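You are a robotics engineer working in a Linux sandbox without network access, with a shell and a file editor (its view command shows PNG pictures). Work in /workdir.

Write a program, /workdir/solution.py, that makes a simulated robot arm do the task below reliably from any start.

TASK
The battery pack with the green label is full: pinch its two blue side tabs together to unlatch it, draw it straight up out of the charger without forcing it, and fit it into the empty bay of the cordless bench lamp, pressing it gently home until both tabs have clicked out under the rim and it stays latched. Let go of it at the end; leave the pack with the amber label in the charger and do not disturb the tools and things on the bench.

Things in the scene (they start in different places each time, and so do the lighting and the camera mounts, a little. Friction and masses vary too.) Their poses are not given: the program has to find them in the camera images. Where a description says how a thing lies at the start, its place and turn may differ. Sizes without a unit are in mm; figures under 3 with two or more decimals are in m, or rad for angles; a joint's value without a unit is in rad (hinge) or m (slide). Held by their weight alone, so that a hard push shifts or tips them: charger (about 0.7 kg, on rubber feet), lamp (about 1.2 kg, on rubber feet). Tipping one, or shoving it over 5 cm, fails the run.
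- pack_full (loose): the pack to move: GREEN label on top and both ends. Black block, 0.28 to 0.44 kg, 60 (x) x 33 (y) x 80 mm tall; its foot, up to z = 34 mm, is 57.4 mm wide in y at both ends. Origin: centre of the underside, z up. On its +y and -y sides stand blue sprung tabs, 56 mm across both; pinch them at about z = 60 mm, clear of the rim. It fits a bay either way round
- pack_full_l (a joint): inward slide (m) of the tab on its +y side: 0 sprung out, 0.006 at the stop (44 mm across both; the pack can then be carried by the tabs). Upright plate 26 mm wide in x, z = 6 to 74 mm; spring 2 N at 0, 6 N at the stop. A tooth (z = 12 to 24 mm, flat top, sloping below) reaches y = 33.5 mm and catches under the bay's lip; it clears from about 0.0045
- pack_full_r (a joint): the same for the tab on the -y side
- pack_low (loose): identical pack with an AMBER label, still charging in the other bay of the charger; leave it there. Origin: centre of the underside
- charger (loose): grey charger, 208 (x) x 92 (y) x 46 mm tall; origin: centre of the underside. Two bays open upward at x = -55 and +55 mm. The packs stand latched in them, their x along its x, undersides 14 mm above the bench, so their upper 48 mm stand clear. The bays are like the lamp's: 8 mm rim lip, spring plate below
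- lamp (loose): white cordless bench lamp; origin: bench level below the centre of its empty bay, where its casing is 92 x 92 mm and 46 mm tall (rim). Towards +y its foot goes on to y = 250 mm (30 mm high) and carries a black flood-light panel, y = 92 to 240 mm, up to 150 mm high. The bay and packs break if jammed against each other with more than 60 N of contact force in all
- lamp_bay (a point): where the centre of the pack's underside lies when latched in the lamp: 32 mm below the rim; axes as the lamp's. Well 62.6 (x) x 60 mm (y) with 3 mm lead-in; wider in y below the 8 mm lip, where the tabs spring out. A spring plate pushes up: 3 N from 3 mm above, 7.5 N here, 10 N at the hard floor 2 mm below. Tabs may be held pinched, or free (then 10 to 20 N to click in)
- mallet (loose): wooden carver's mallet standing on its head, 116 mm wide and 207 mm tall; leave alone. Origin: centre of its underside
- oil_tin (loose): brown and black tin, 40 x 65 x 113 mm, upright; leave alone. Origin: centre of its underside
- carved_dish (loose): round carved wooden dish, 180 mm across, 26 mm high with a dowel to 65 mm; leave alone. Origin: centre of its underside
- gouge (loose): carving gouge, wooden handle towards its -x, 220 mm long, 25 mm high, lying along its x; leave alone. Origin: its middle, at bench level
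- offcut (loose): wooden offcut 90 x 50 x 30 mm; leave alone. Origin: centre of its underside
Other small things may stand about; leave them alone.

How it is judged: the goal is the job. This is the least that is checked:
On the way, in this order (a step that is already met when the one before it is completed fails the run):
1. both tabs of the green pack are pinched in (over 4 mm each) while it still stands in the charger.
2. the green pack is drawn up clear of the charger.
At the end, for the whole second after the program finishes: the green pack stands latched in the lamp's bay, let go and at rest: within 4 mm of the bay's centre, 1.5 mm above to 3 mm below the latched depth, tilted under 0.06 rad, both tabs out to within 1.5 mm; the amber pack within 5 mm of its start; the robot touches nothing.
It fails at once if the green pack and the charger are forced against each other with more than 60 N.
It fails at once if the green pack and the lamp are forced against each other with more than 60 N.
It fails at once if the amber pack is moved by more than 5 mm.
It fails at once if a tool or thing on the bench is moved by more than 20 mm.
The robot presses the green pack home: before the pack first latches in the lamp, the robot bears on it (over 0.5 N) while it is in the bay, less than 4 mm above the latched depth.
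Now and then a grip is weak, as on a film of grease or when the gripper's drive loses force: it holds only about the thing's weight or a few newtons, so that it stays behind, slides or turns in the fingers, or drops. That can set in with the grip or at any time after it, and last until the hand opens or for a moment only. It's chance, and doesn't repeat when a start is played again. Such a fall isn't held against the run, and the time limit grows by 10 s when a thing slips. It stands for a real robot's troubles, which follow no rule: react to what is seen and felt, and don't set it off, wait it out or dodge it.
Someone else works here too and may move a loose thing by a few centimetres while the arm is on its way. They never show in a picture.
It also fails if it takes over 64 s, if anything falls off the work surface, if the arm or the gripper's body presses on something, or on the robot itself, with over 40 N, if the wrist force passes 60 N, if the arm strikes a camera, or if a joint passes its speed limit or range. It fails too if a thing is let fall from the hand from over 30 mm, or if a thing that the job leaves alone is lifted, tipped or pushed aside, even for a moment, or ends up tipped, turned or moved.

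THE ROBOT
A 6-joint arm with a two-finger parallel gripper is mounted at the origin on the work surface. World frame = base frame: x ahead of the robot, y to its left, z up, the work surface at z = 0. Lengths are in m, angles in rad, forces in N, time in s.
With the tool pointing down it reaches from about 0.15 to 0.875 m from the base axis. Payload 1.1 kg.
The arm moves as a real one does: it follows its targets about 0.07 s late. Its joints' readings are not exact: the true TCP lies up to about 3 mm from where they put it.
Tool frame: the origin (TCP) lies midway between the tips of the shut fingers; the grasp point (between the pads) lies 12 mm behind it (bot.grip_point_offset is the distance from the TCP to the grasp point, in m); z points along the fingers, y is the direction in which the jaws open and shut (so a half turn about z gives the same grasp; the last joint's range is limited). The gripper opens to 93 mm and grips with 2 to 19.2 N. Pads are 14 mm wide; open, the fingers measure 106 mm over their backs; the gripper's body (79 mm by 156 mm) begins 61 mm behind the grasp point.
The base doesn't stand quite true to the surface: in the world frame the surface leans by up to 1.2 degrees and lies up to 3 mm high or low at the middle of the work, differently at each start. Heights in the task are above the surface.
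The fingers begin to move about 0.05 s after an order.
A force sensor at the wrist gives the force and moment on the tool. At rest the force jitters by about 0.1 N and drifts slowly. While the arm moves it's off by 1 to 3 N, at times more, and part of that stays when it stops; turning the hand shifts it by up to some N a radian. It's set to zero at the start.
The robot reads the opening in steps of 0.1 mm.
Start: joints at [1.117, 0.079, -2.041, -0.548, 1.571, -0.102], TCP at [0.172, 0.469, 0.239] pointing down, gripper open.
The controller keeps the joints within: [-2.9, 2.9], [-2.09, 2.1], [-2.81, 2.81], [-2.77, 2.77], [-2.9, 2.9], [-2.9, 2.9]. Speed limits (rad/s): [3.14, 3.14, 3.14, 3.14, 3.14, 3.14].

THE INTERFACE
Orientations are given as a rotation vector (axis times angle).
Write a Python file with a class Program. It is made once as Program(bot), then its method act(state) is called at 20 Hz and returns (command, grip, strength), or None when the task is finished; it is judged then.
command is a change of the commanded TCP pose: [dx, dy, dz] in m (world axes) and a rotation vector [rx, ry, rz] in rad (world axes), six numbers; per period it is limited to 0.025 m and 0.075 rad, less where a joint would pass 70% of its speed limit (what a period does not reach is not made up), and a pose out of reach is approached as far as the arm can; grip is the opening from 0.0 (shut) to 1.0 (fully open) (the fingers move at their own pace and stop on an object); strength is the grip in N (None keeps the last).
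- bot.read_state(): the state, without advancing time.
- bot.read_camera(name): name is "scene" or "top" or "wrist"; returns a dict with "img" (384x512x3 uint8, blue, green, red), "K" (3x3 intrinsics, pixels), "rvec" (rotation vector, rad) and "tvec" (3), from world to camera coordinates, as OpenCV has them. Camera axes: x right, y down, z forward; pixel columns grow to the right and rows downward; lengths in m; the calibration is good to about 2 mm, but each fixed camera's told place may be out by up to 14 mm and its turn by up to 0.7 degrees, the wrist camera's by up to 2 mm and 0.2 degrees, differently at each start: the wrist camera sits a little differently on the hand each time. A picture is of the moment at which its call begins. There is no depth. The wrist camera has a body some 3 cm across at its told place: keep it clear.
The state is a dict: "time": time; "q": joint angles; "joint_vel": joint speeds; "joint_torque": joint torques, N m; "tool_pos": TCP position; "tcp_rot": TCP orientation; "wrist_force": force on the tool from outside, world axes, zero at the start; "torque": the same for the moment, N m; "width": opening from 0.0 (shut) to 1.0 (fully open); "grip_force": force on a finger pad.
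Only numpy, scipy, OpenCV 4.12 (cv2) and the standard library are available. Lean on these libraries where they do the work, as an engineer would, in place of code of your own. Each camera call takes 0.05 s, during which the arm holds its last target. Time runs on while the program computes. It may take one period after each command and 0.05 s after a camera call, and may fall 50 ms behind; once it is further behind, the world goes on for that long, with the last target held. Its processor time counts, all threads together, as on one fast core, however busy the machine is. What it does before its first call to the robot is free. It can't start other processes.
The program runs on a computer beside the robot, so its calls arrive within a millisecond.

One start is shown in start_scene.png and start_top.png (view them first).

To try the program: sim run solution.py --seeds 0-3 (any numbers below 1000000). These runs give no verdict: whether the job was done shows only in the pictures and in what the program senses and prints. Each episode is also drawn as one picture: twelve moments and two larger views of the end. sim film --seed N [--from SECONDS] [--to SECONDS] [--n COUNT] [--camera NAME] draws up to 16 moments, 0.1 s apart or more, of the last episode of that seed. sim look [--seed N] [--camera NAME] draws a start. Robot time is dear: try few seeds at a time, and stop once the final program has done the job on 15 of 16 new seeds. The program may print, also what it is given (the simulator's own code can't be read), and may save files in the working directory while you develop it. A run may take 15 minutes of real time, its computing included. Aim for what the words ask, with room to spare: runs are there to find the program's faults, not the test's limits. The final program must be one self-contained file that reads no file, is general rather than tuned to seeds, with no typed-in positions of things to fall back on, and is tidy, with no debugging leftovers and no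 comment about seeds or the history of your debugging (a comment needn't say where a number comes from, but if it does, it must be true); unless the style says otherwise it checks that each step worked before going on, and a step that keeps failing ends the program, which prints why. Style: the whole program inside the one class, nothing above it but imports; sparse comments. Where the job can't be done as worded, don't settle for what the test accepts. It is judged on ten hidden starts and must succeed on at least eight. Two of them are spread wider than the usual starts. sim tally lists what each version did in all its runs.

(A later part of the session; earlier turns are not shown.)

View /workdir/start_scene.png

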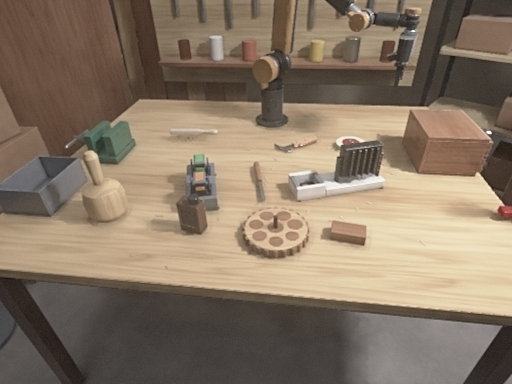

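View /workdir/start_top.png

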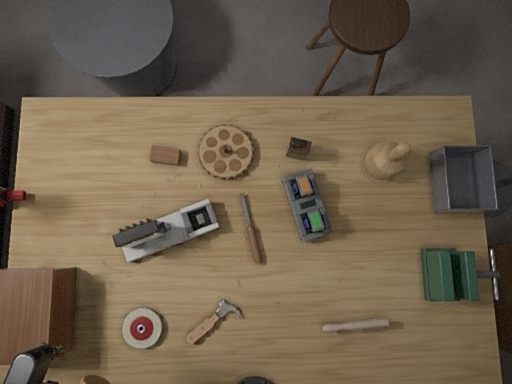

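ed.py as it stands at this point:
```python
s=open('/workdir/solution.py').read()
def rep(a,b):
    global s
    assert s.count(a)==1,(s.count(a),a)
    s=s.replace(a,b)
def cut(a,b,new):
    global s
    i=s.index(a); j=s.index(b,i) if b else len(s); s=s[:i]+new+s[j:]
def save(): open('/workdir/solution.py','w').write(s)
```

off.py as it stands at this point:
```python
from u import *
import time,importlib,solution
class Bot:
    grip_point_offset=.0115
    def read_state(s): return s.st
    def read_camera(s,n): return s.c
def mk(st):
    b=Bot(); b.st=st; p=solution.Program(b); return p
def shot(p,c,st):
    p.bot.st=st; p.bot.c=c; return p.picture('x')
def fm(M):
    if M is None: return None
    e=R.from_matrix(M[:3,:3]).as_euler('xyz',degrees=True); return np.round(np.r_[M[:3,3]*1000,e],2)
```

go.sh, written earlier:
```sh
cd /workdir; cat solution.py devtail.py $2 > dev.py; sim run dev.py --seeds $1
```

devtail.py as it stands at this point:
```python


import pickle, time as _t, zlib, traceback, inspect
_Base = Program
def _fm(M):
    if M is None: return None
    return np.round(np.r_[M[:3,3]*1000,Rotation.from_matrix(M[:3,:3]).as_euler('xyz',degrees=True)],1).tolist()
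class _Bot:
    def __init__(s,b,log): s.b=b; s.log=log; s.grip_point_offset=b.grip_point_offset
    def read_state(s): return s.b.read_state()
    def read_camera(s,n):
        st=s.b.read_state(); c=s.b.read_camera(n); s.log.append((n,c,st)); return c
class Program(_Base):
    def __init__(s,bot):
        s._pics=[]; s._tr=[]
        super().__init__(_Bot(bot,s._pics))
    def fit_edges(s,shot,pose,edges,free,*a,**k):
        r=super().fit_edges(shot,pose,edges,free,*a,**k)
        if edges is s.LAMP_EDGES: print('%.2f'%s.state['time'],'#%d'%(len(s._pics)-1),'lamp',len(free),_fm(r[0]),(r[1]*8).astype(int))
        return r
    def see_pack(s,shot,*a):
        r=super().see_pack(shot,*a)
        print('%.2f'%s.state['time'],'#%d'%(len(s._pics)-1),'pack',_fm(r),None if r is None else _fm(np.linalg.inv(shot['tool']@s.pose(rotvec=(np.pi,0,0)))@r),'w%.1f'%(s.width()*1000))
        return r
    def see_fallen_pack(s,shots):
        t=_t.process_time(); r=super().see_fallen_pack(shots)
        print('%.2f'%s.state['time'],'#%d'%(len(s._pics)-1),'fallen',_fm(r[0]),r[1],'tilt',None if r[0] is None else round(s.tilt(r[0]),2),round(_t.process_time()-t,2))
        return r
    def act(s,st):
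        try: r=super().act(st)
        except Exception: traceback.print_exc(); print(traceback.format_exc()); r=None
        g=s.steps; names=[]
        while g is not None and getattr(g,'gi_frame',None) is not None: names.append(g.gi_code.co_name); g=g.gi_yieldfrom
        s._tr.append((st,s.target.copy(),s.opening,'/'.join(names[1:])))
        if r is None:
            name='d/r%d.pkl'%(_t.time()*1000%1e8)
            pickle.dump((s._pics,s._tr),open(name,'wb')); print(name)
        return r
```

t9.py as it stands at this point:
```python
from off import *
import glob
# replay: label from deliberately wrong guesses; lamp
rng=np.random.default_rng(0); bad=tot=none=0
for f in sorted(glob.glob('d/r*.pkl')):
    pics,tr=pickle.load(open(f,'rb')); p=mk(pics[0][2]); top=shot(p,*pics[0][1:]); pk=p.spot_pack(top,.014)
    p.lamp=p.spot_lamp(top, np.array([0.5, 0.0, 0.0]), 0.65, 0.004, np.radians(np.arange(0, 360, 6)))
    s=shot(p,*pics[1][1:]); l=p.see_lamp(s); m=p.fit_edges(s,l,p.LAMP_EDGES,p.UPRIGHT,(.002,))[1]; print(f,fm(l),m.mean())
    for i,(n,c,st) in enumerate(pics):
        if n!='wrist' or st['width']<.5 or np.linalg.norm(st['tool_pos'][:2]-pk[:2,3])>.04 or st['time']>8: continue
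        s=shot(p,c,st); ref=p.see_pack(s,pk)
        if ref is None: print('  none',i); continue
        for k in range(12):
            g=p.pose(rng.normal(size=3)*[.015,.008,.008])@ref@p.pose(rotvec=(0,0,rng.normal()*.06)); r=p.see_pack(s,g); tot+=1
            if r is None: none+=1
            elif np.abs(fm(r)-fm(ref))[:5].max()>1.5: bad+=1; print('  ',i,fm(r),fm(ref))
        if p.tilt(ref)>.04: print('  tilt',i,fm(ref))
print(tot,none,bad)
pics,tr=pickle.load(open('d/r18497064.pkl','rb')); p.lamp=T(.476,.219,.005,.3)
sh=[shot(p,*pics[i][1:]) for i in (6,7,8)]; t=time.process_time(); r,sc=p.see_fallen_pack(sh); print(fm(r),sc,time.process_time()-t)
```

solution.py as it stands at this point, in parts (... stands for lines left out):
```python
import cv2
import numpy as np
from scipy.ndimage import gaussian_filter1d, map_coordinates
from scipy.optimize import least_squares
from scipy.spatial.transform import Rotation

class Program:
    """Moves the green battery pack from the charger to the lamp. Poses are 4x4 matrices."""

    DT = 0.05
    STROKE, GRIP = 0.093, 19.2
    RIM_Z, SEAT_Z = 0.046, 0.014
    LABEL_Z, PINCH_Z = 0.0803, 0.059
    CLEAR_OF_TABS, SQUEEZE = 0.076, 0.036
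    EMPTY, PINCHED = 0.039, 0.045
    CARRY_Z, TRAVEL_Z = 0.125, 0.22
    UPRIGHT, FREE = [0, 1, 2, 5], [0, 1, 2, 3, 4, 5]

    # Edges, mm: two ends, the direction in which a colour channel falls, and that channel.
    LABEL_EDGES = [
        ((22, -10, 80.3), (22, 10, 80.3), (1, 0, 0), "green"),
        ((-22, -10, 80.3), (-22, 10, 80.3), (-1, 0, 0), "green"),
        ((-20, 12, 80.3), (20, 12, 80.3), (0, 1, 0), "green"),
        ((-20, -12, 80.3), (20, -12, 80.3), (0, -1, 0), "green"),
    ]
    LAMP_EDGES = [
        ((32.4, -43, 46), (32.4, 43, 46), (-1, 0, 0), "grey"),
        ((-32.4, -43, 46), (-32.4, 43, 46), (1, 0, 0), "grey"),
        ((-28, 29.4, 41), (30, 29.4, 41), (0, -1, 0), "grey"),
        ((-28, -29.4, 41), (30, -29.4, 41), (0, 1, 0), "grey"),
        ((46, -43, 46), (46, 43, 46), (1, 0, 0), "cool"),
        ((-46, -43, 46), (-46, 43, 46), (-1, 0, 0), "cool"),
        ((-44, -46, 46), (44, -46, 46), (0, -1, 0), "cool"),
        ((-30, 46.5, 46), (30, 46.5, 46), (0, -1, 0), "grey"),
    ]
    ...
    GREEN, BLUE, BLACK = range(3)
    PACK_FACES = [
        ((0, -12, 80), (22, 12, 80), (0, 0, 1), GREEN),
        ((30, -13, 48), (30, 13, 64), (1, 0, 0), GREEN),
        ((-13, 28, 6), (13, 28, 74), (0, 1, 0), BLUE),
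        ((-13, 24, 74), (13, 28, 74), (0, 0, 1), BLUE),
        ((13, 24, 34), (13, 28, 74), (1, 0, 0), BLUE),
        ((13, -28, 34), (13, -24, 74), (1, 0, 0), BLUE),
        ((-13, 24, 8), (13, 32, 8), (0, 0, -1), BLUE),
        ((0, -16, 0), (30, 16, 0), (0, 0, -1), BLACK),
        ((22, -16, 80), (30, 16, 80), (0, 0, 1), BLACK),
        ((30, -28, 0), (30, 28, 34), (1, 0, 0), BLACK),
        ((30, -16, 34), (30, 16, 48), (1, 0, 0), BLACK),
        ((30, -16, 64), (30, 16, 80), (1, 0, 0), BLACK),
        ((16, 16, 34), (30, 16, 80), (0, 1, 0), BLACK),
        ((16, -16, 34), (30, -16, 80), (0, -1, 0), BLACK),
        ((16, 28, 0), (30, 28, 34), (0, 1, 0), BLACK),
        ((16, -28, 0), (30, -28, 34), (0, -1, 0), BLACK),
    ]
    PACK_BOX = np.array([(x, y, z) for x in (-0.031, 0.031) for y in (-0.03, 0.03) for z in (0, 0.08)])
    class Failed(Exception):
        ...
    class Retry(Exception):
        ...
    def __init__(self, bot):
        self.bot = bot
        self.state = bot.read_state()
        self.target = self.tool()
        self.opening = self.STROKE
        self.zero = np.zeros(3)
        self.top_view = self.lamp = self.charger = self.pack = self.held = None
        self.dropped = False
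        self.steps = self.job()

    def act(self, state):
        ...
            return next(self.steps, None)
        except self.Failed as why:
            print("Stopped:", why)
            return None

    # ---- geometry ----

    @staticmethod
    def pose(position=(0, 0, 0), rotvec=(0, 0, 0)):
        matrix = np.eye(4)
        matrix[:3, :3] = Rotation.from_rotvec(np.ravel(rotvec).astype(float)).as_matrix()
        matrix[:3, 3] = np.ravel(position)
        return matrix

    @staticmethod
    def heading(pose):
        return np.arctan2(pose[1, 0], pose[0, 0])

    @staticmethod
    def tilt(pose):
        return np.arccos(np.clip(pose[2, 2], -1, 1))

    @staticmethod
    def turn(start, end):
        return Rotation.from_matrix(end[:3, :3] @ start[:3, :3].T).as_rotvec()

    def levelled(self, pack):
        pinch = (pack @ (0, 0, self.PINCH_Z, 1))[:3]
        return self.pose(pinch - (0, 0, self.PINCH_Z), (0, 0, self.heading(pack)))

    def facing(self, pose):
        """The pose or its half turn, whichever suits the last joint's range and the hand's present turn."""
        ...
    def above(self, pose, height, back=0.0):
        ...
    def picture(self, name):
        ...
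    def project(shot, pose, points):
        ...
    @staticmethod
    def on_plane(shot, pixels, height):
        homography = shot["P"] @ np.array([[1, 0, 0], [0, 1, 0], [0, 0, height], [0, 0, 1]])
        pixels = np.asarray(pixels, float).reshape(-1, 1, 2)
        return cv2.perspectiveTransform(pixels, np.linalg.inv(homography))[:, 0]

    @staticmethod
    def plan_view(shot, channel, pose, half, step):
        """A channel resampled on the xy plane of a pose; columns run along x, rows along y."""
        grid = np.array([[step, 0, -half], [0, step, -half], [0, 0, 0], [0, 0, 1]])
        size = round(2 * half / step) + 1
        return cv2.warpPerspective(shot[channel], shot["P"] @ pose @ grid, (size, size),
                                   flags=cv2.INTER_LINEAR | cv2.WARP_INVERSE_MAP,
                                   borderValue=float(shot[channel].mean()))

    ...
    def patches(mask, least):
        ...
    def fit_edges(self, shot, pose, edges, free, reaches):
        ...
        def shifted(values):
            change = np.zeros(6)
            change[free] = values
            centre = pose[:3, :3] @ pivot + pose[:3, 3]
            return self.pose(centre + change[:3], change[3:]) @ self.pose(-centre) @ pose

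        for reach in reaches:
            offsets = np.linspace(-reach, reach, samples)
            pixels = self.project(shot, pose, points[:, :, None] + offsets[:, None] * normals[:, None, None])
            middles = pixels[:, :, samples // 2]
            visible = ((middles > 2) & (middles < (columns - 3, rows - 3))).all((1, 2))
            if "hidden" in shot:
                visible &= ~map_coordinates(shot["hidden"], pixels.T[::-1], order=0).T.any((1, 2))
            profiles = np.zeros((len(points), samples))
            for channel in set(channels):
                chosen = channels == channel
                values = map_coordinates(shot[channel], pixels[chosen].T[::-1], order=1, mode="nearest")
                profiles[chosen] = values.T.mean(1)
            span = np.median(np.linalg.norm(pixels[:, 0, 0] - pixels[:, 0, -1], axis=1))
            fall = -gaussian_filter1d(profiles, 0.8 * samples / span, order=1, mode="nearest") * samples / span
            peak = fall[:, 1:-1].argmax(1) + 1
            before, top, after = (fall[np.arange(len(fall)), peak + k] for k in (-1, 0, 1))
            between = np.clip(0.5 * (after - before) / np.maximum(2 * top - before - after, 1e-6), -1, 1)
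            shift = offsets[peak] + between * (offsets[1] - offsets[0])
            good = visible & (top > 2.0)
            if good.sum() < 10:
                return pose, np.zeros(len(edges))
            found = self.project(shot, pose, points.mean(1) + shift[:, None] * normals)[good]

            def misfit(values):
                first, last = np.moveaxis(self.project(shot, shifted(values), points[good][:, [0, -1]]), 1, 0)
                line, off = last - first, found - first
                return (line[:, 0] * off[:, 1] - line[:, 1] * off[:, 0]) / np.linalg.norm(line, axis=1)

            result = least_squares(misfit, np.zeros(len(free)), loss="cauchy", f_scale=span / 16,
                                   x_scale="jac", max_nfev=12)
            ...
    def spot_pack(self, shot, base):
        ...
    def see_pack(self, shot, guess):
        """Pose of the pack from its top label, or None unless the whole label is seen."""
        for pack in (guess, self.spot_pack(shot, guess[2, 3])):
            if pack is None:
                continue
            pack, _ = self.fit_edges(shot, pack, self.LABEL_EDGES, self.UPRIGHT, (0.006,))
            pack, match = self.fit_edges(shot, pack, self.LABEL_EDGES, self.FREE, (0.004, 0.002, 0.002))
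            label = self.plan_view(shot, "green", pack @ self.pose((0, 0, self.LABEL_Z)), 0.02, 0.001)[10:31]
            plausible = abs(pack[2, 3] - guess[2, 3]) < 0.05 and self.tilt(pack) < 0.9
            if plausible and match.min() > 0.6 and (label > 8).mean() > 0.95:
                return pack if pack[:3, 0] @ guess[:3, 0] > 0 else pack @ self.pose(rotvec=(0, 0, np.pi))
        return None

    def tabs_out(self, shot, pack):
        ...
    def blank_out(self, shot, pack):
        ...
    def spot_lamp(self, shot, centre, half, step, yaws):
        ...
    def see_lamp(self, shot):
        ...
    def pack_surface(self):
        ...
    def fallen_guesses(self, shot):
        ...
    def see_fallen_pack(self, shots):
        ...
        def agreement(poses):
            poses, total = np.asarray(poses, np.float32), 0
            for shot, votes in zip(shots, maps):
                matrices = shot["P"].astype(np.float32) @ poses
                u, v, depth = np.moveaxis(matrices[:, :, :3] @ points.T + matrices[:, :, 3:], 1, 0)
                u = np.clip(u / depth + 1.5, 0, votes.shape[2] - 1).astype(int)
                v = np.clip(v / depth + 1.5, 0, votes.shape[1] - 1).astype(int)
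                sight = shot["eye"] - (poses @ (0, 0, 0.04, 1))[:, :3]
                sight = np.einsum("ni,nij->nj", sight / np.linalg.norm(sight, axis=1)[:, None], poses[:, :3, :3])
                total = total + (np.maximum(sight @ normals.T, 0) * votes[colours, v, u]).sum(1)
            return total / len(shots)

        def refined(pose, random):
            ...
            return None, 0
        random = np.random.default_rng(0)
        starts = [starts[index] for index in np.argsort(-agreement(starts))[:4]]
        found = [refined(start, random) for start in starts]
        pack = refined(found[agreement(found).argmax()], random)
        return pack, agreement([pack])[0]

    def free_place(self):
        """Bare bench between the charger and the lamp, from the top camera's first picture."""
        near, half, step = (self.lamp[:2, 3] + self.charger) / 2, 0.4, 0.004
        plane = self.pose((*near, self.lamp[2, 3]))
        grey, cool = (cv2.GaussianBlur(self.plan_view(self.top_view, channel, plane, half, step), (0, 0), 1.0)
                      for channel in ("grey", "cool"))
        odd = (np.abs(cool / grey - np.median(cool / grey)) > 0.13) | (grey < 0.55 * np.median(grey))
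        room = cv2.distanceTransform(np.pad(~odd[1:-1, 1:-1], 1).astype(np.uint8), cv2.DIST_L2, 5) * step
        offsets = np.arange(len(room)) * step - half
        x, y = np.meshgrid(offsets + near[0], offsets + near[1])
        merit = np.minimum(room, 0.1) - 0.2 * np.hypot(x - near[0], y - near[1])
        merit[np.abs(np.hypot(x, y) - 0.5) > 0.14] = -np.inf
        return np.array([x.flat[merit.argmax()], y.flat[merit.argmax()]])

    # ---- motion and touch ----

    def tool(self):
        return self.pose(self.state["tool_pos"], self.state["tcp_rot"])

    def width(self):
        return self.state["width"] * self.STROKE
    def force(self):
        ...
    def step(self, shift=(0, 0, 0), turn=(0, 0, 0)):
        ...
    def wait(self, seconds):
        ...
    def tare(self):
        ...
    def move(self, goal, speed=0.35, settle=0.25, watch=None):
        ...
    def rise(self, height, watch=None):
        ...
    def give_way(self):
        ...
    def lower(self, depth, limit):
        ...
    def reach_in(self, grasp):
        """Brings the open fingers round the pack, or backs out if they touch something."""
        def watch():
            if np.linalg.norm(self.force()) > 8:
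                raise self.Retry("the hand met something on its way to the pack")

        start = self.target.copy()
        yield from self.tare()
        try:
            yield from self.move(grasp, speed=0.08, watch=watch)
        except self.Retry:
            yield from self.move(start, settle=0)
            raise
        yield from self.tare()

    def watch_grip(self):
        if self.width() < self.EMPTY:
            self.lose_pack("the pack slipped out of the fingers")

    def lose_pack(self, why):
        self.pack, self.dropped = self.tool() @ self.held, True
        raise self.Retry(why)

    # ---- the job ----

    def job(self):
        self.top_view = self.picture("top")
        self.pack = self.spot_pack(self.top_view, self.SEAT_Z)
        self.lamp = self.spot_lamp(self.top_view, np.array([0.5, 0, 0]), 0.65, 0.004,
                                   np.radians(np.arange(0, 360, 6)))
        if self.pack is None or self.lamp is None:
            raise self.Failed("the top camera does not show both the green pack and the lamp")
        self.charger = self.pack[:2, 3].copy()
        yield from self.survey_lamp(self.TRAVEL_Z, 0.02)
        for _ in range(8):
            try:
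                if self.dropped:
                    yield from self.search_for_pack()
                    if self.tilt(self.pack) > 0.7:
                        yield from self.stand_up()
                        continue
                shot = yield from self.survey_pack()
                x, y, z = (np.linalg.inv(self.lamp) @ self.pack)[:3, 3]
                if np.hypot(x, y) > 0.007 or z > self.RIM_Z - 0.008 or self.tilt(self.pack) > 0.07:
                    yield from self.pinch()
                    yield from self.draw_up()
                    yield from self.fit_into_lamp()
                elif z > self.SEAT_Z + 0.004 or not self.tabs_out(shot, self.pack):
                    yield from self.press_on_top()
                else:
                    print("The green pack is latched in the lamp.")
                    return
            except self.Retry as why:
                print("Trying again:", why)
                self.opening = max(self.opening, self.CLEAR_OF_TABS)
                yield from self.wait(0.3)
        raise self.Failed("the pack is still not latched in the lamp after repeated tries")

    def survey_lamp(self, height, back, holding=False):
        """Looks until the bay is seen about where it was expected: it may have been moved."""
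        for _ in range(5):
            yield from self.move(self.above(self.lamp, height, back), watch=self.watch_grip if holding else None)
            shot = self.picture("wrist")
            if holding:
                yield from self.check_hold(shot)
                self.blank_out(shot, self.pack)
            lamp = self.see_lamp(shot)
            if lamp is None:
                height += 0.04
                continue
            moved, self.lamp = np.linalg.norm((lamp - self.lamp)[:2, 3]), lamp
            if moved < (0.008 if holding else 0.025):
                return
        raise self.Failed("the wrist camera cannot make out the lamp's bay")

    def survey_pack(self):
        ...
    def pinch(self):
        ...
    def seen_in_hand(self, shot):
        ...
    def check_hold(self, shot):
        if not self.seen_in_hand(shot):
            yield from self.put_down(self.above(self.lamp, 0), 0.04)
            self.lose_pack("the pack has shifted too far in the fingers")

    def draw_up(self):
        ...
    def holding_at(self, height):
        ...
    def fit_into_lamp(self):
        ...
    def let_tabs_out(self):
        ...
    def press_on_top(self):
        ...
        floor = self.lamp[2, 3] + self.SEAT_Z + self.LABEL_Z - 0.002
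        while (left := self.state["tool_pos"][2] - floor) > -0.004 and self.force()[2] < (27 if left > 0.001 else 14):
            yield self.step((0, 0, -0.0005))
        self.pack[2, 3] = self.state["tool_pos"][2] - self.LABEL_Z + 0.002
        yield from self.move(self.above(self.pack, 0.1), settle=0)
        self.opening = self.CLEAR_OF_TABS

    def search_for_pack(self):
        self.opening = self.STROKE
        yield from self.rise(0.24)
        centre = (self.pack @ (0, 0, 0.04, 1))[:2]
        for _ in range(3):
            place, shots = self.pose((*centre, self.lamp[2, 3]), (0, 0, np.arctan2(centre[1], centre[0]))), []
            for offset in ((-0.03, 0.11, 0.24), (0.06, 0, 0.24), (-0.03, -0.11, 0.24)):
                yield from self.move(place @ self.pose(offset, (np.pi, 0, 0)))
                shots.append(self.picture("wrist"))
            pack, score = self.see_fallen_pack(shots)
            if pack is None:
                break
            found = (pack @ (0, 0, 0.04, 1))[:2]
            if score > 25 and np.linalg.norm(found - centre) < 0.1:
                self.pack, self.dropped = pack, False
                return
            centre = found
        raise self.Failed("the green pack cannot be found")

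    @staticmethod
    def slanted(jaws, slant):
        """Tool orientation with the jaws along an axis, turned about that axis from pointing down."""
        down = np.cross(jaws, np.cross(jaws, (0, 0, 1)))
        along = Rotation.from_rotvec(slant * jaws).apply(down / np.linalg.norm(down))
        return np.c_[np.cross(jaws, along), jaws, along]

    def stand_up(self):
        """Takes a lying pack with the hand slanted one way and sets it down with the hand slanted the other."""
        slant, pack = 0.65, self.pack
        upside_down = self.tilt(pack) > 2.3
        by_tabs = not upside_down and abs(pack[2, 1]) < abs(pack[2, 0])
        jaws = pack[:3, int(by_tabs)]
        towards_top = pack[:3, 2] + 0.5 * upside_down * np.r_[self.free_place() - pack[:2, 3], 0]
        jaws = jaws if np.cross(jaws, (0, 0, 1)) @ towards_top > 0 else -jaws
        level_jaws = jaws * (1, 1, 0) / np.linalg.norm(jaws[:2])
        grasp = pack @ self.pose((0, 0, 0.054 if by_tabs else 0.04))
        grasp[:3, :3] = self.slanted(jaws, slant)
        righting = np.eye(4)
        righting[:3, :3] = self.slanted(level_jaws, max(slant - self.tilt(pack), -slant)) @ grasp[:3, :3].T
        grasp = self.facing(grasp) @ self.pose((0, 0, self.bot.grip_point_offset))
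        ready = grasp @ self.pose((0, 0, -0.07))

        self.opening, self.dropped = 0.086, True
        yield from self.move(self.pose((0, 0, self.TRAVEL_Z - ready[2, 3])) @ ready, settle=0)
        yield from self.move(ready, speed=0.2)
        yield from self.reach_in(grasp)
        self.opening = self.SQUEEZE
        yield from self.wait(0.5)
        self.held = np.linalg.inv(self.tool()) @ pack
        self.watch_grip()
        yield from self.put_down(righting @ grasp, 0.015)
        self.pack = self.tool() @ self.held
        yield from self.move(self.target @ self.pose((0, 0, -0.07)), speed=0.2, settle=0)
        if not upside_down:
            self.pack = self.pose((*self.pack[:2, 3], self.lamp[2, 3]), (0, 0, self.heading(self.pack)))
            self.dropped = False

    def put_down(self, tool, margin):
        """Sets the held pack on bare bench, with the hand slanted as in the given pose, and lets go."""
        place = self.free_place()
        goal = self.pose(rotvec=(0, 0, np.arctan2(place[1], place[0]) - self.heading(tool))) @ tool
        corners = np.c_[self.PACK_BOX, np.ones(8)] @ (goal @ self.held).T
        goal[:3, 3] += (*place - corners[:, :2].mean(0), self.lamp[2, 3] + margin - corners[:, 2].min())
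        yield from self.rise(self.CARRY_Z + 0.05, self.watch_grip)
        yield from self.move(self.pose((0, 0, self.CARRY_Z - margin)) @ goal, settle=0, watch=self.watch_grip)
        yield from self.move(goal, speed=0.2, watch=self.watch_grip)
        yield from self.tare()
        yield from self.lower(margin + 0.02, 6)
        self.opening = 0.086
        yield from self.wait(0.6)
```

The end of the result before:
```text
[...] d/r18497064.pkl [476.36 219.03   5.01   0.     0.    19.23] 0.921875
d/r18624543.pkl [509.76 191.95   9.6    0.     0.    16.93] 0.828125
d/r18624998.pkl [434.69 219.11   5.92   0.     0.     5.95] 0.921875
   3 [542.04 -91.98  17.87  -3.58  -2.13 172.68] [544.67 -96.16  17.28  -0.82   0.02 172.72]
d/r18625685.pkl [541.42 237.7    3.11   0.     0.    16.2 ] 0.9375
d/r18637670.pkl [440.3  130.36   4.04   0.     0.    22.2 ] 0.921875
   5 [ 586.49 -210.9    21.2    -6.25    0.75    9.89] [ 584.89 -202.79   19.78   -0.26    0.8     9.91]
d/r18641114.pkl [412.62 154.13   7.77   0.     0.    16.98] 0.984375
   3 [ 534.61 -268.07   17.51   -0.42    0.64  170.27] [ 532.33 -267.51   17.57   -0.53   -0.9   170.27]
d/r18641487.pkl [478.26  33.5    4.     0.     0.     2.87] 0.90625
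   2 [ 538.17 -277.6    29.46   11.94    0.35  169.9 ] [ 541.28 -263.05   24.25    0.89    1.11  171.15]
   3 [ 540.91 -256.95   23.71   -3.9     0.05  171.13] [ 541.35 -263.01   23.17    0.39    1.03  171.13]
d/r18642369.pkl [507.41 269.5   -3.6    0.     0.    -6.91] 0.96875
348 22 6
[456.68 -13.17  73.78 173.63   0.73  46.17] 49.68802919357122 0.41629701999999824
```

```bash
cd /workdir; python3 - <<'E'
from ed import *
rep("for pack in (guess, self.spot_pack(shot, guess[2, 3])):","for pack in (self.spot_pack(shot, guess[2, 3]), guess):")
rep("self.UPRIGHT, (0.006,))","self.UPRIGHT, (0.006, 0.004))")
rep("self.FREE, (0.004, 0.002, 0.002))","self.FREE, (0.003, 0.002, 0.002))")
rep("max_nfev=12","max_nfev=20")
save()
E
cat >> t9.py <<'E'
for f in sorted(glob.glob('d/r*.pkl')):
    pics,tr=pickle.load(open(f,'rb'))
    for i,(n,c,st) in enumerate(pics):
        if .42<st['width']<.46:
            s=shot(p,c,st); t=time.process_time(); r=p.see_pack(s,s['tool']@p.pose((0,0,.049),(np.pi,0,0))); t=time.process_time()-t
            h=None if r is None else fm(np.linalg.inv(s['tool']@p.pose(rotvec=(np.pi,0,0)))@r)
            if h is None or np.abs(h[3:]).max()>1.3: print(f,i,h,t)
print(t)
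E
python3 t9.py | grep -v "pkl \["
```

```text
348 0 0
[456.68 -13.17  73.78 173.63   0.73  46.17] 49.68802919357122 0.42732533999999944
d/r18637670.pkl 7 None 0.05198239000000271
d/r18637670.pkl 8 None 0.052198109999999076
d/r18637670.pkl 9 None 0.06414849000000089
d/r18637670.pkl 10 None 0.06495983000000294
d/r18637670.pkl 11 None 0.07084774999999865
d/r18637670.pkl 12 None 0.058674180000000575
d/r18637670.pkl 13 None 0.06398994999999985
d/r18637670.pkl 14 None 0.057730549999998715
d/r18637670.pkl 15 None 0.06538630000000012
d/r18637670.pkl 16 None 0.062363989999997926
d/r18637670.pkl 17 None 0.0638647799999994
0.014464929999999043
```

```bash
cd /workdir; bash go.sh 9 | grep -v "^seed.*drawn"; echo 0.035 > fr.txt; bash go.sh 5 drop.py
```

```text
seed 9: ran (18.62 s, 0.57 s of it while the program computed)
  peaks (forces smoothed over 0.04 s; joint_speed as a share of its limit): {'wrist_N': 11.34, 'joint_speed': 0.28}; upsets: ['lamp was moved 22 mm at 10.9 s']
  printed:
    2.82 #1 lamp 4 [440.4, 130.4, 4.1, 0.0, 0.0, 22.1] [4 8 8 7 8 8 8 8]
    4.92 #2 pack [585.0, -201.7, 20.9, 0.4, 0.5, 10.0] [-14.6, -4.5, -203.9, 0.4, 0.6, 1.9] w93.0
    5.87 #3 pack [585.0, -203.3, 20.2, -0.6, 0.4, 10.1] [-1.5, -2.0, -100.9, -0.6, 0.5, 0.0] w76.0
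    8.47 #4 pack [583.1, -202.6, 33.2, -0.1, 1.0, 10.1] [-1.8, -0.6, -49.4, -0.1, 1.0, -0.0] w41.3
    9.07 #5 pack [584.8, -203.2, 62.1, -0.2, 0.6, 10.1] [-1.6, -0.6, -49.3, -0.1, 0.9, -0.0] w41.3
    11.62 #6 pack [379.3, 105.4, 130.2, -0.1, 0.8, 22.1] [-1.8, -0.6, -49.3, -0.1, 1.0, -0.0] w41.3
    11.62 #6 lamp 4 [420.4, 119.1, 3.8, 0.0, 0.0, 22.3] [5 0 8 8 8 0 7 8]
    12.27 #7 pack [359.2, 93.5, 130.2, -0.3, 0.8, 22.3] [-1.8, -0.7, -49.3, -0.2, 1.0, 0.0] w41.3
    12.27 #7 lamp 4 [420.4, 119.0, 4.0, 0.0, 0.0, 22.2] [8 7 7 8 8 8 8 8]
    13.07 #8 pack [420.0, 119.1, 69.4, 0.1, 0.0, 22.1] [-1.7, -0.6, -49.3, -0.1, 1.0, -0.1] w41.3
    17.27 #9 pack [421.4, 119.7, 19.3, 0.1, 0.7, 22.3] [1.3, -0.4, -98.9, 0.1, 0.8, 0.1] w76.0
    The green pack is latched in the lamp.
    d/r18883328.pkl
1 run
seed 5: stopped at 64.00 s: out of time (64.0 s, 2.81 s of it while the program computed)
  peaks (forces smoothed over 0.04 s; joint_speed as a share of its limit): {'wrist_N': 32.8, 'joint_speed': 0.53}
  printed:
    2.63 #1 lamp 4 [476.4, 219.0, 4.9, 0.0, 0.0, 19.3] [4 8 8 7 8 8 8 8]
    4.58 #2 pack [490.5, -113.3, 14.8, -1.1, 0.1, 174.5] [4.0, -1.3, -209.6, -1.1, -0.0, -176.3] w93.0
    5.58 #3 pack [490.3, -113.0, 14.2, 1.4, 0.1, -5.6] [-0.5, 1.0, -100.4, 1.4, 0.1, -0.1] w76.0
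    8.18 #4 pack [489.5, -112.9, 27.9, 1.2, 0.1, -5.5] [-0.1, 0.9, -48.5, 1.1, 0.1, 0.0] w41.4
    8.78 #5 pack [491.0, -113.8, 56.4, 1.0, -0.1, -5.6] [-0.1, 0.7, -48.5, 1.0, 0.1, -0.0] w41.4
    DROP 9.7833 [ 0.4807037  -0.07493093  0.1780516 ]
    Trying again: the pack slipped out of the fingers
    14.28 #8 fallen [523.5, -25.0, 30.4, 90.0, -5.7, -84.2] 102.5808869783264 tilt 1.57 0.36
    17.77 #11 fallen [523.9, -18.3, 31.4, 89.2, 2.7, -80.5] 126.06283931162734 tilt 1.56 0.32
    Trying again: the hand met something on its way to the pack
    26.73 #14 fallen [523.9, -18.5, 30.8, 88.7, 2.9, -80.5] 126.77971896024162 tilt 1.55 0.31
    Trying again: the hand met something on its way to the pack
    35.58 #17 fallen [524.1, -18.9, 31.0, 88.6, 2.4, -80.8] 127.44780641865002 tilt 1.55 0.4
    Trying again: the hand met something on its way to the pack
    44.58 #20 fallen [524.1, -19.2, 30.7, 88.6, 1.8, -81.0] 127.27792767361966 tilt 1.55 0.42
    Trying again: the hand met something on its way to the pack
    53.60 #23 fallen [524.2, -18.2, 31.4, 89.1, 2.2, -80.4] 127.73749519054441 tilt 1.56 0.34
    Trying again: the hand met something on its way to the pack
    62.54 #26 fallen [523.9, -18.4, 31.1, 88.7, 2.0, -80.7] 126.78704591691921 tilt 1.55 0.32
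seed 5 drawn, picture: /workdir/pics/film_17_5.png
1 run
```

```bash
cd /workdir; sim film --seed 5 --from 18 --to 23.5 --n 12; sim film --seed 5 --from 17.5 --to 23.5 --n 12 --camera wrist
```

View /workdir/pics/film_17_5.png

```text
picture: /workdir/pics/part_0_5.png
picture: /workdir/pics/part_1_5.png
```

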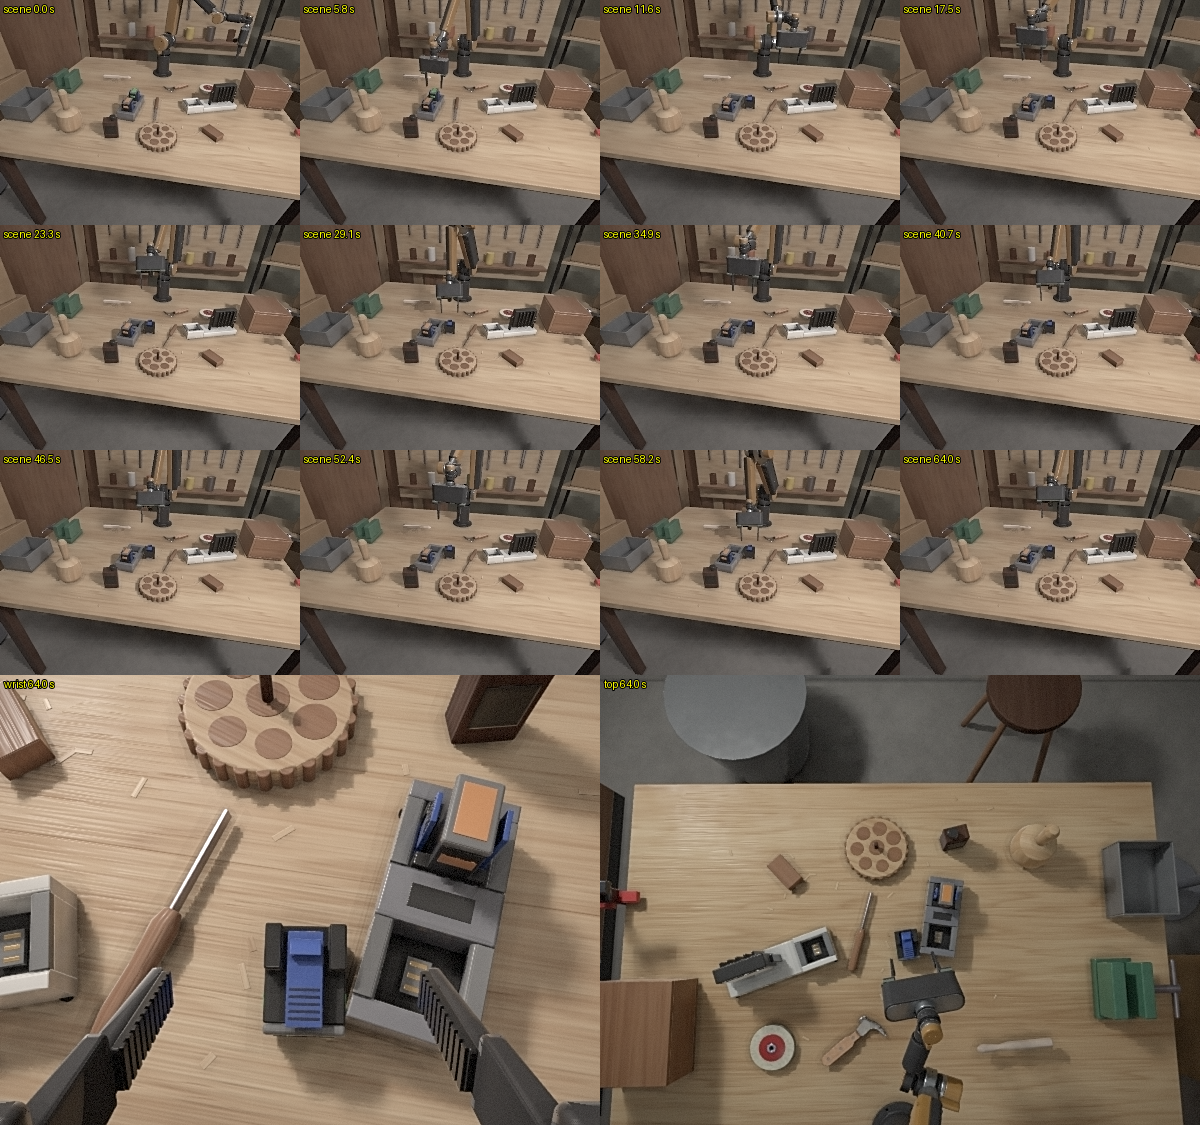

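```bash
cd /workdir; python3 - <<'E'
from ed import *
rep("0.0803, 0.059","0.0803, 0.062")
rep('''            yield from self.move(start, settle=0)
''','''            yield self.step(self.state["tool_pos"] - self.target[:3, 3])
            yield from self.move(start, settle=0)
''')
rep("grasp, speed=0.08, watch=watch","grasp, speed=0.07, watch=watch")
cut("        for _ in range(8):\n            try:","    def survey_lamp",'''        troubles = []
        for _ in range(12):
            try:
                if (yield from self.next_step()):
                    print("The green pack is latched in the lamp.")
                    return
            except self.Retry as why:
                troubles.append(str(why))
                if troubles.count(str(why)) == 3:
                    raise self.Failed(f"{why}, three times") from None
                print("Trying again:", why)
                self.opening = max(self.opening, self.CLEAR_OF_TABS)
                yield from self.wait(0.3)
        raise self.Failed("the pack is still not latched in the lamp after repeated tries")

    def next_step(self):
        """Looks at the pack and does what its pose calls for; true once it is seen latched in the lamp."""
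        if self.dropped:
            yield from self.search_for_pack()
            if self.tilt(self.pack) > 0.7:
                has_room = np.linalg.norm(self.middle(self.pack)[:2] - self.free_place()) < 0.05
                yield from self.stand_up() if has_room else self.fetch_to_free_place()
                return False
        shot = yield from self.survey_pack()
        x, y, z = (np.linalg.inv(self.lamp) @ self.pack)[:3, 3]
        if np.hypot(x, y) > 0.007 or z > self.RIM_Z - 0.008 or self.tilt(self.pack) > 0.06:
            yield from self.pinch()
            yield from self.draw_up()
            yield from self.fit_into_lamp()
        elif z > self.SEAT_Z + 0.004 or not self.tabs_out(shot, self.pack):
            yield from self.press_on_top()
        else:
            return True
        return False

''')
rep('''    def levelled(''','''    @staticmethod
    def middle(pack):
        return (pack @ (0, 0, 0.04, 1))[..., :3]

    def levelled(''')
rep("(poses @ (0, 0, 0.04, 1))[:, :3]","self.middle(poses)")
rep("centre = (self.pack @ (0, 0, 0.04, 1))[:2]","centre = self.middle(self.pack)[:2]")
rep("found = (pack @ (0, 0, 0.04, 1))[:2]","found = self.middle(pack)[:2]")
rep("np.linalg.norm(found - centre) < 0.1:","np.linalg.norm(found - centre) < 0.08:")
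rep("    def search_for_pack(self):","    # ---- after a fall ----\n\n    def search_for_pack(self):")
cut("    def stand_up","    def put_down",'''    def level_axis(self):
        """Which of a lying pack's x and y the jaws should follow."""
        return int(self.tilt(self.pack) < self.UPSIDE_DOWN and abs(self.pack[2, 1]) < abs(self.pack[2, 0]))

    def pick_up(self, grasp):
        ready = grasp @ self.pose((0, 0, -0.04))
        self.opening, self.dropped = 0.084, True
        yield from self.move(self.pose((0, 0, self.TRAVEL_Z - ready[2, 3])) @ ready, settle=0)
        yield from self.move(ready, speed=0.2)
        yield from self.reach_in(grasp)
        self.opening = self.SQUEEZE
        yield from self.wait(0.5)
        self.held = np.linalg.inv(self.tool()) @ self.pack
        self.watch_grip()

    def fetch_to_free_place(self):
        """Takes a lying pack by the top of its foot, which stays above the rims of charger and lamp."""
        axis = self.level_axis()
        tip = np.array([0, 0, 0.02, 1])
        if self.tilt(self.pack) < self.UPSIDE_DOWN:
            tip[1 - axis] = np.copysign(0.02, self.pack[2, 1 - axis])
        grasp = self.pose((self.pack @ tip)[:3])
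        grasp[:3, :3] = self.slanted(self.pack[:3, axis], 0)
        grasp = self.facing(grasp)
        yield from self.pick_up(grasp)
        yield from self.put_down(grasp, 0.025)

    def stand_up(self):
        """Takes a lying pack with the hand slanted one way and sets it down with the hand slanted the other."""
        slant, pack, axis = 0.65, self.pack, self.level_axis()
        jaws = pack[:3, axis] if np.cross(pack[:3, axis], (0, 0, 1)) @ pack[:3, 2] > 0 else -pack[:3, axis]
        level_jaws = jaws * (1, 1, 0) / np.linalg.norm(jaws[:2])
        grasp = pack @ self.pose((0, 0, (0.04, 0.054)[axis]))
        grasp[:3, :3] = self.slanted(jaws, slant)
        righting = np.eye(4)
        righting[:3, :3] = self.slanted(level_jaws, max(slant - self.tilt(pack), -slant)) @ grasp[:3, :3].T
        grasp = self.facing(grasp) @ self.pose((0, 0, self.bot.grip_point_offset))
        yield from self.pick_up(grasp)
        yield from self.put_down(righting @ grasp, 0.015)
        if self.tilt(pack) < self.UPSIDE_DOWN:
            self.pack = self.pose((*self.pack[:2, 3], self.lamp[2, 3]), (0, 0, self.heading(self.pack)))
            self.dropped = False

''')
rep('''        self.opening = 0.086
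        yield from self.wait(0.6)
''','''        self.opening = 0.084
        self.pack, self.dropped = self.tool() @ self.held, True
        yield from self.wait(0.5)
        yield from self.move(self.target @ self.pose((0, 0, -0.06)), speed=0.2, settle=0)
''')
rep('''            self.lose_pack("the pack has shifted too far in the fingers")''','''            raise self.Retry("the pack has shifted too far in the fingers")''')
cut("            self.lose_pack(\"the pack slipped","    # ---- the job",'''            self.pack, self.dropped = self.tool() @ self.held, True
            raise self.Retry("the pack slipped out of the fingers")

''')
rep("    UPRIGHT, FREE =","    UPSIDE_DOWN = 2.3\n    UPRIGHT, FREE =")
save()
E
bash go.sh 5 drop.py
```

```text
seed 5: stopped at 64.00 s: out of time (64.0 s, 2.07 s of it while the program computed)
  peaks (forces smoothed over 0.04 s; joint_speed as a share of its limit): {'wrist_N': 25.34, 'joint_speed': 0.53}
  printed:
    2.62 #1 lamp 4 [476.4, 219.0, 5.0, 0.0, 0.0, 19.2] [4 8 8 7 8 8 8 8]
    4.57 #2 pack [490.4, -114.9, 15.0, 0.0, 0.1, 174.5] [4.2, -2.9, -209.4, 0.0, 0.0, -176.3] w93.0
    5.57 #3 pack [490.6, -112.6, 14.5, 1.7, -0.0, -5.5] [-0.3, 1.9, -100.4, 1.7, -0.0, -0.0] w76.0
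    8.27 #4 pack [489.4, -113.0, 27.7, 1.0, 0.1, -5.6] [-0.3, 0.7, -51.8, 1.0, 0.1, -0.1] w41.3
    8.87 #5 pack [490.9, -113.7, 56.3, 0.9, -0.1, -5.6] [-0.3, 0.7, -51.8, 1.0, 0.1, -0.0] w41.3
    DROP 9.8667 [ 0.48083165 -0.07465756  0.1814405 ]
    Trying again: the pack slipped out of the fingers
    14.37 #8 fallen [485.3, -16.2, 24.0, 87.4, -5.2, -85.0] 106.011043294668 tilt 1.52 0.39
    17.93 #11 fallen [487.2, -9.6, 30.7, 88.8, 2.9, -80.8] 124.65581387507991 tilt 1.55 0.34
    30.24 #14 fallen [509.1, 75.0, 36.4, 93.5, 20.7, -83.3] 125.40854497767957 tilt 1.63 0.33
    43.58 #15 pack None None w84.0
    44.83 #16 pack None None w84.0
    Trying again: the pack's top label is not where it was expected
    50.48 #19 fallen [454.6, 52.8, 29.5, 90.5, 6.9, -31.2] 109.57935436352498 tilt 1.58 0.31
    54.08 #22 fallen [456.7, 52.4, 38.0, 98.7, 6.4, -31.5] 121.49299239769464 tilt 1.72 0.31
seed 5 drawn, picture: /workdir/pics/film_18_5.png
1 run
```

```bash
cd /workdir; sim film --seed 5 --from 20 --to 43 --n 16 --camera wrist; sim film --seed 5 --from 33 --to 42 --n 16 --camera scene
```

View /workdir/pics/part_2_5.png

View /workdir/pics/part_3_5.png

```text
picture: /workdir/pics/part_2_5.png
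picture: /workdir/pics/part_3_5.png
```

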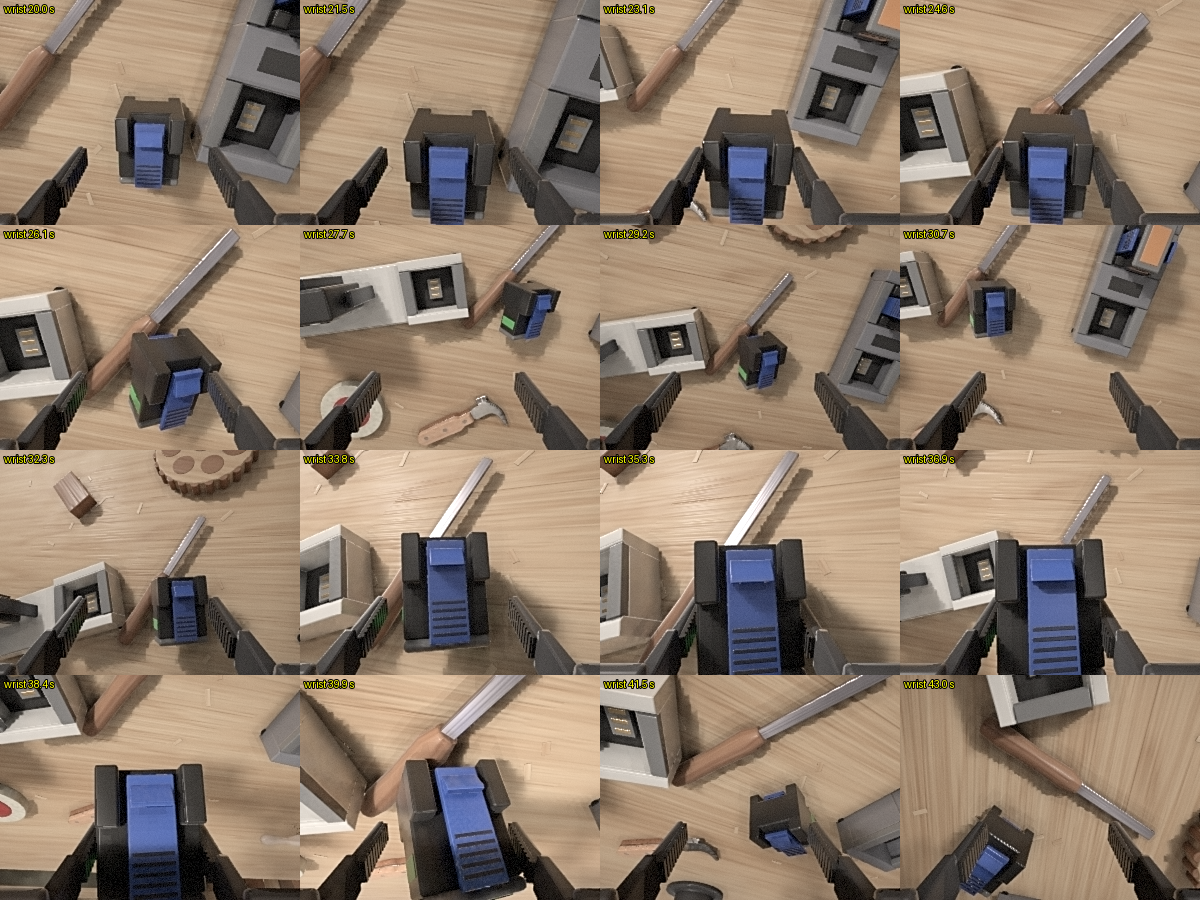

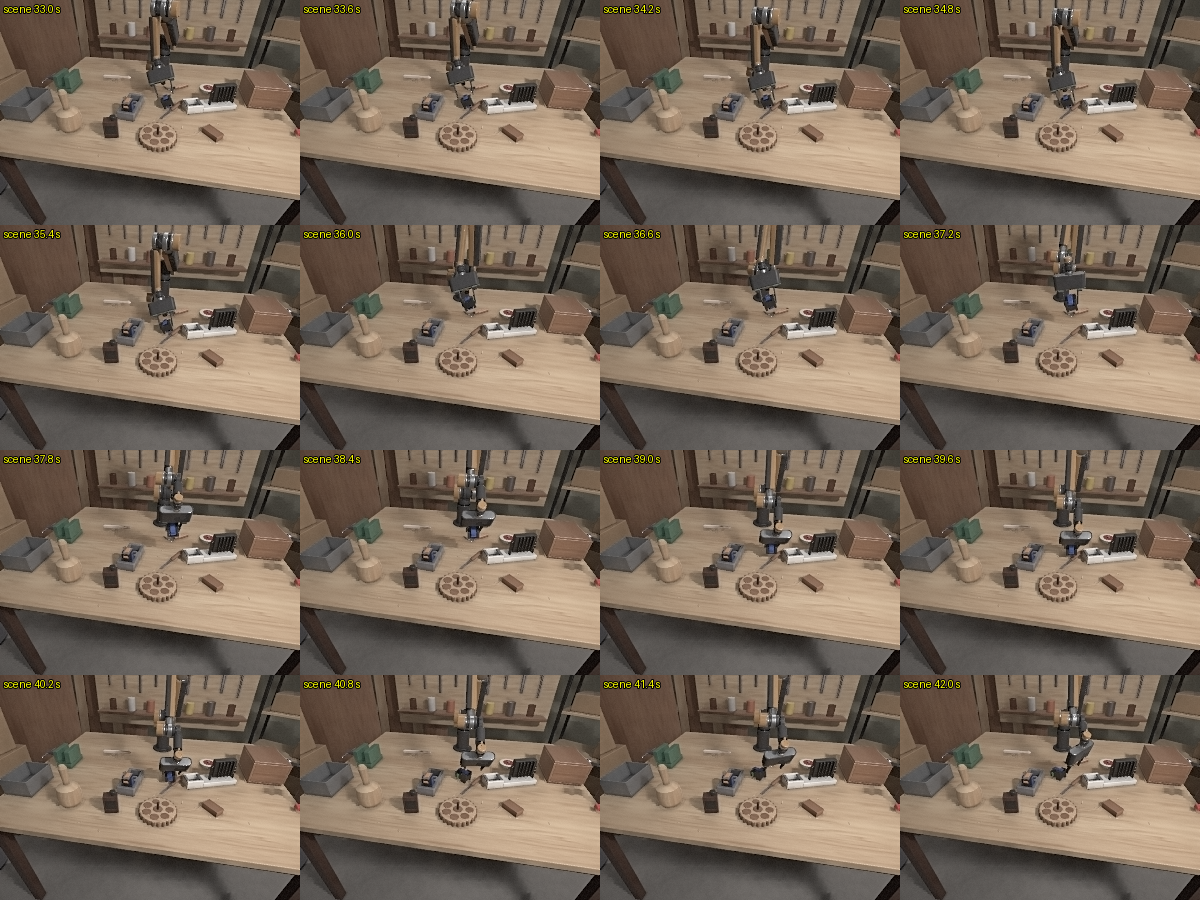

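```bash
cd /workdir; python3 - <<'E'
from ed import *
cut("    def free_place","    # ---- motion",'''    def free_place(self, shots, pack):
        """A place near the pack, within easy reach, where the pictures show bare bench all round."""
        near, half, step = self.middle(pack)[:2], 0.3, 0.004
        plane = self.pose((*near, self.lamp[2, 3]))
        offsets = np.arange(round(2 * half / step) + 1) * step - half
        x, y = np.meshgrid(offsets + near[0], offsets + near[1])
        away = np.hypot(x - near[0], y - near[1])
        bare = away < 0.062 if self.dropped else np.zeros(away.shape, bool)
        for shot in shots:
            grey, cool = (cv2.GaussianBlur(self.plan_view(shot, channel, plane, half, step, 0), (0, 0), 0.7)
                          for channel in ("grey", "cool"))
            hue = cool / (grey + 1)
            bare |= (np.abs(hue - np.median(hue[grey > 0])) < 0.12) & (grey > 0.55 * np.median(grey[grey > 0]))
        room = cv2.distanceTransform(np.pad(bare[1:-1, 1:-1], 1).astype(np.uint8), cv2.DIST_L2, 5) * step
        merit = np.minimum(room, 0.09) - 0.1 * away - np.maximum(np.abs(np.hypot(x, y) - 0.5) - 0.14, 0)
        return np.array([x.flat[merit.argmax()], y.flat[merit.argmax()]])

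''')
rep("def plan_view(shot, channel, pose, half, step):","def plan_view(shot, channel, pose, half, step, outside=None):")
rep("borderValue=float(shot[channel].mean()))","borderValue=float(shot[channel].mean() if outside is None else outside))")
rep("self.top_view = self.lamp = self.charger = self.pack = self.held = None","self.lamp = self.pack = self.held = self.place = None")
cut('        self.top_view = self.picture("top")',"        if self.pack is None or",'''        top = self.picture("top")
        self.pack = self.spot_pack(top, self.SEAT_Z)
        self.lamp = self.spot_lamp(top, np.array([0.5, 0, 0]), 0.65, 0.004, np.radians(np.arange(0, 360, 6)))
''')
rep("        self.charger = self.pack[:2, 3].copy()\n","        self.place = self.free_place([top], self.pose((self.pack + self.lamp)[:3, 3] / 2))\n")
rep("[:2] - self.free_place()) < 0.05","[:2] - self.place) < 0.04")
rep("                self.pack, self.dropped = pack, False\n","                self.place = self.free_place(shots, pack)\n                self.pack, self.dropped = pack, False\n")
rep('''        place = self.free_place()
        goal = self.pose(rotvec=(0, 0, np.arctan2(place[1], place[0])''','''        goal = self.pose(rotvec=(0, 0, np.arctan2(*self.place[::-1])''')
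rep("(*place - corners","(*self.place - corners")
rep('''            place, shots = self.pose((*centre, self.lamp[2, 3]), (0, 0, np.arctan2(centre[1], centre[0]))), []''','''            site, shots = self.pose((*centre, self.lamp[2, 3]), (0, 0, np.arctan2(*centre[::-1]))), []''')
rep("self.move(place @ self.pose(offset","self.move(site @ self.pose(offset")
save()
d=open('devtail.py').read()
d=d.replace("        if r is None:\n            name","        if st['time']>63.5 and r is not None and not hasattr(s,'_d'): s._d=1; pickle.dump((s._pics,s._tr),open('d/late.pkl','wb'))\n        if r is None:\n            name")
open('devtail.py','w').write(d)
E
cat > t10.py <<'E'
from off import *
pics,tr=pickle.load(open('d/r18497064.pkl','rb')); p=mk(pics[0][2]); p.lamp=T(.476,.219,.005,.3); p.dropped=True
sh=[shot(p,*pics[i][1:]) for i in (6,7,8)]; r,sc=p.see_fallen_pack(sh)
keep=[]; dt=cv2.distanceTransform
def spy(a,*k): keep.append(a*255); return dt(a,*k)
cv2.distanceTransform=spy
q=p.free_place(sh,r); print(q,p.middle(r)); cv2.circle(keep[0],tuple(((q-p.middle(r)[:2]+.3)/.004).astype(int)),3,128,-1)
p.dropped=False
import glob
for f in sorted(glob.glob('d/r*.pkl'))[:5]:
    pics,tr=pickle.load(open(f,'rb')); q=p.free_place([shot(p,*pics[0][1:])],p.pose((.53,0,0))); cv2.circle(keep[-1],tuple(((q-(.53,0)+.3)/.004).astype(int)),3,128,-1)
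cv2.imwrite('m.png',cv2.resize(np.vstack([np.hstack(keep[:3]),np.hstack(keep[3:])]),None,fx=3,fy=3))
E
python3 t10.py
```

View /workdir/m.png

```text
[0.4395 0.0154] [ 0.4595 -0.0166  0.034 ]
```

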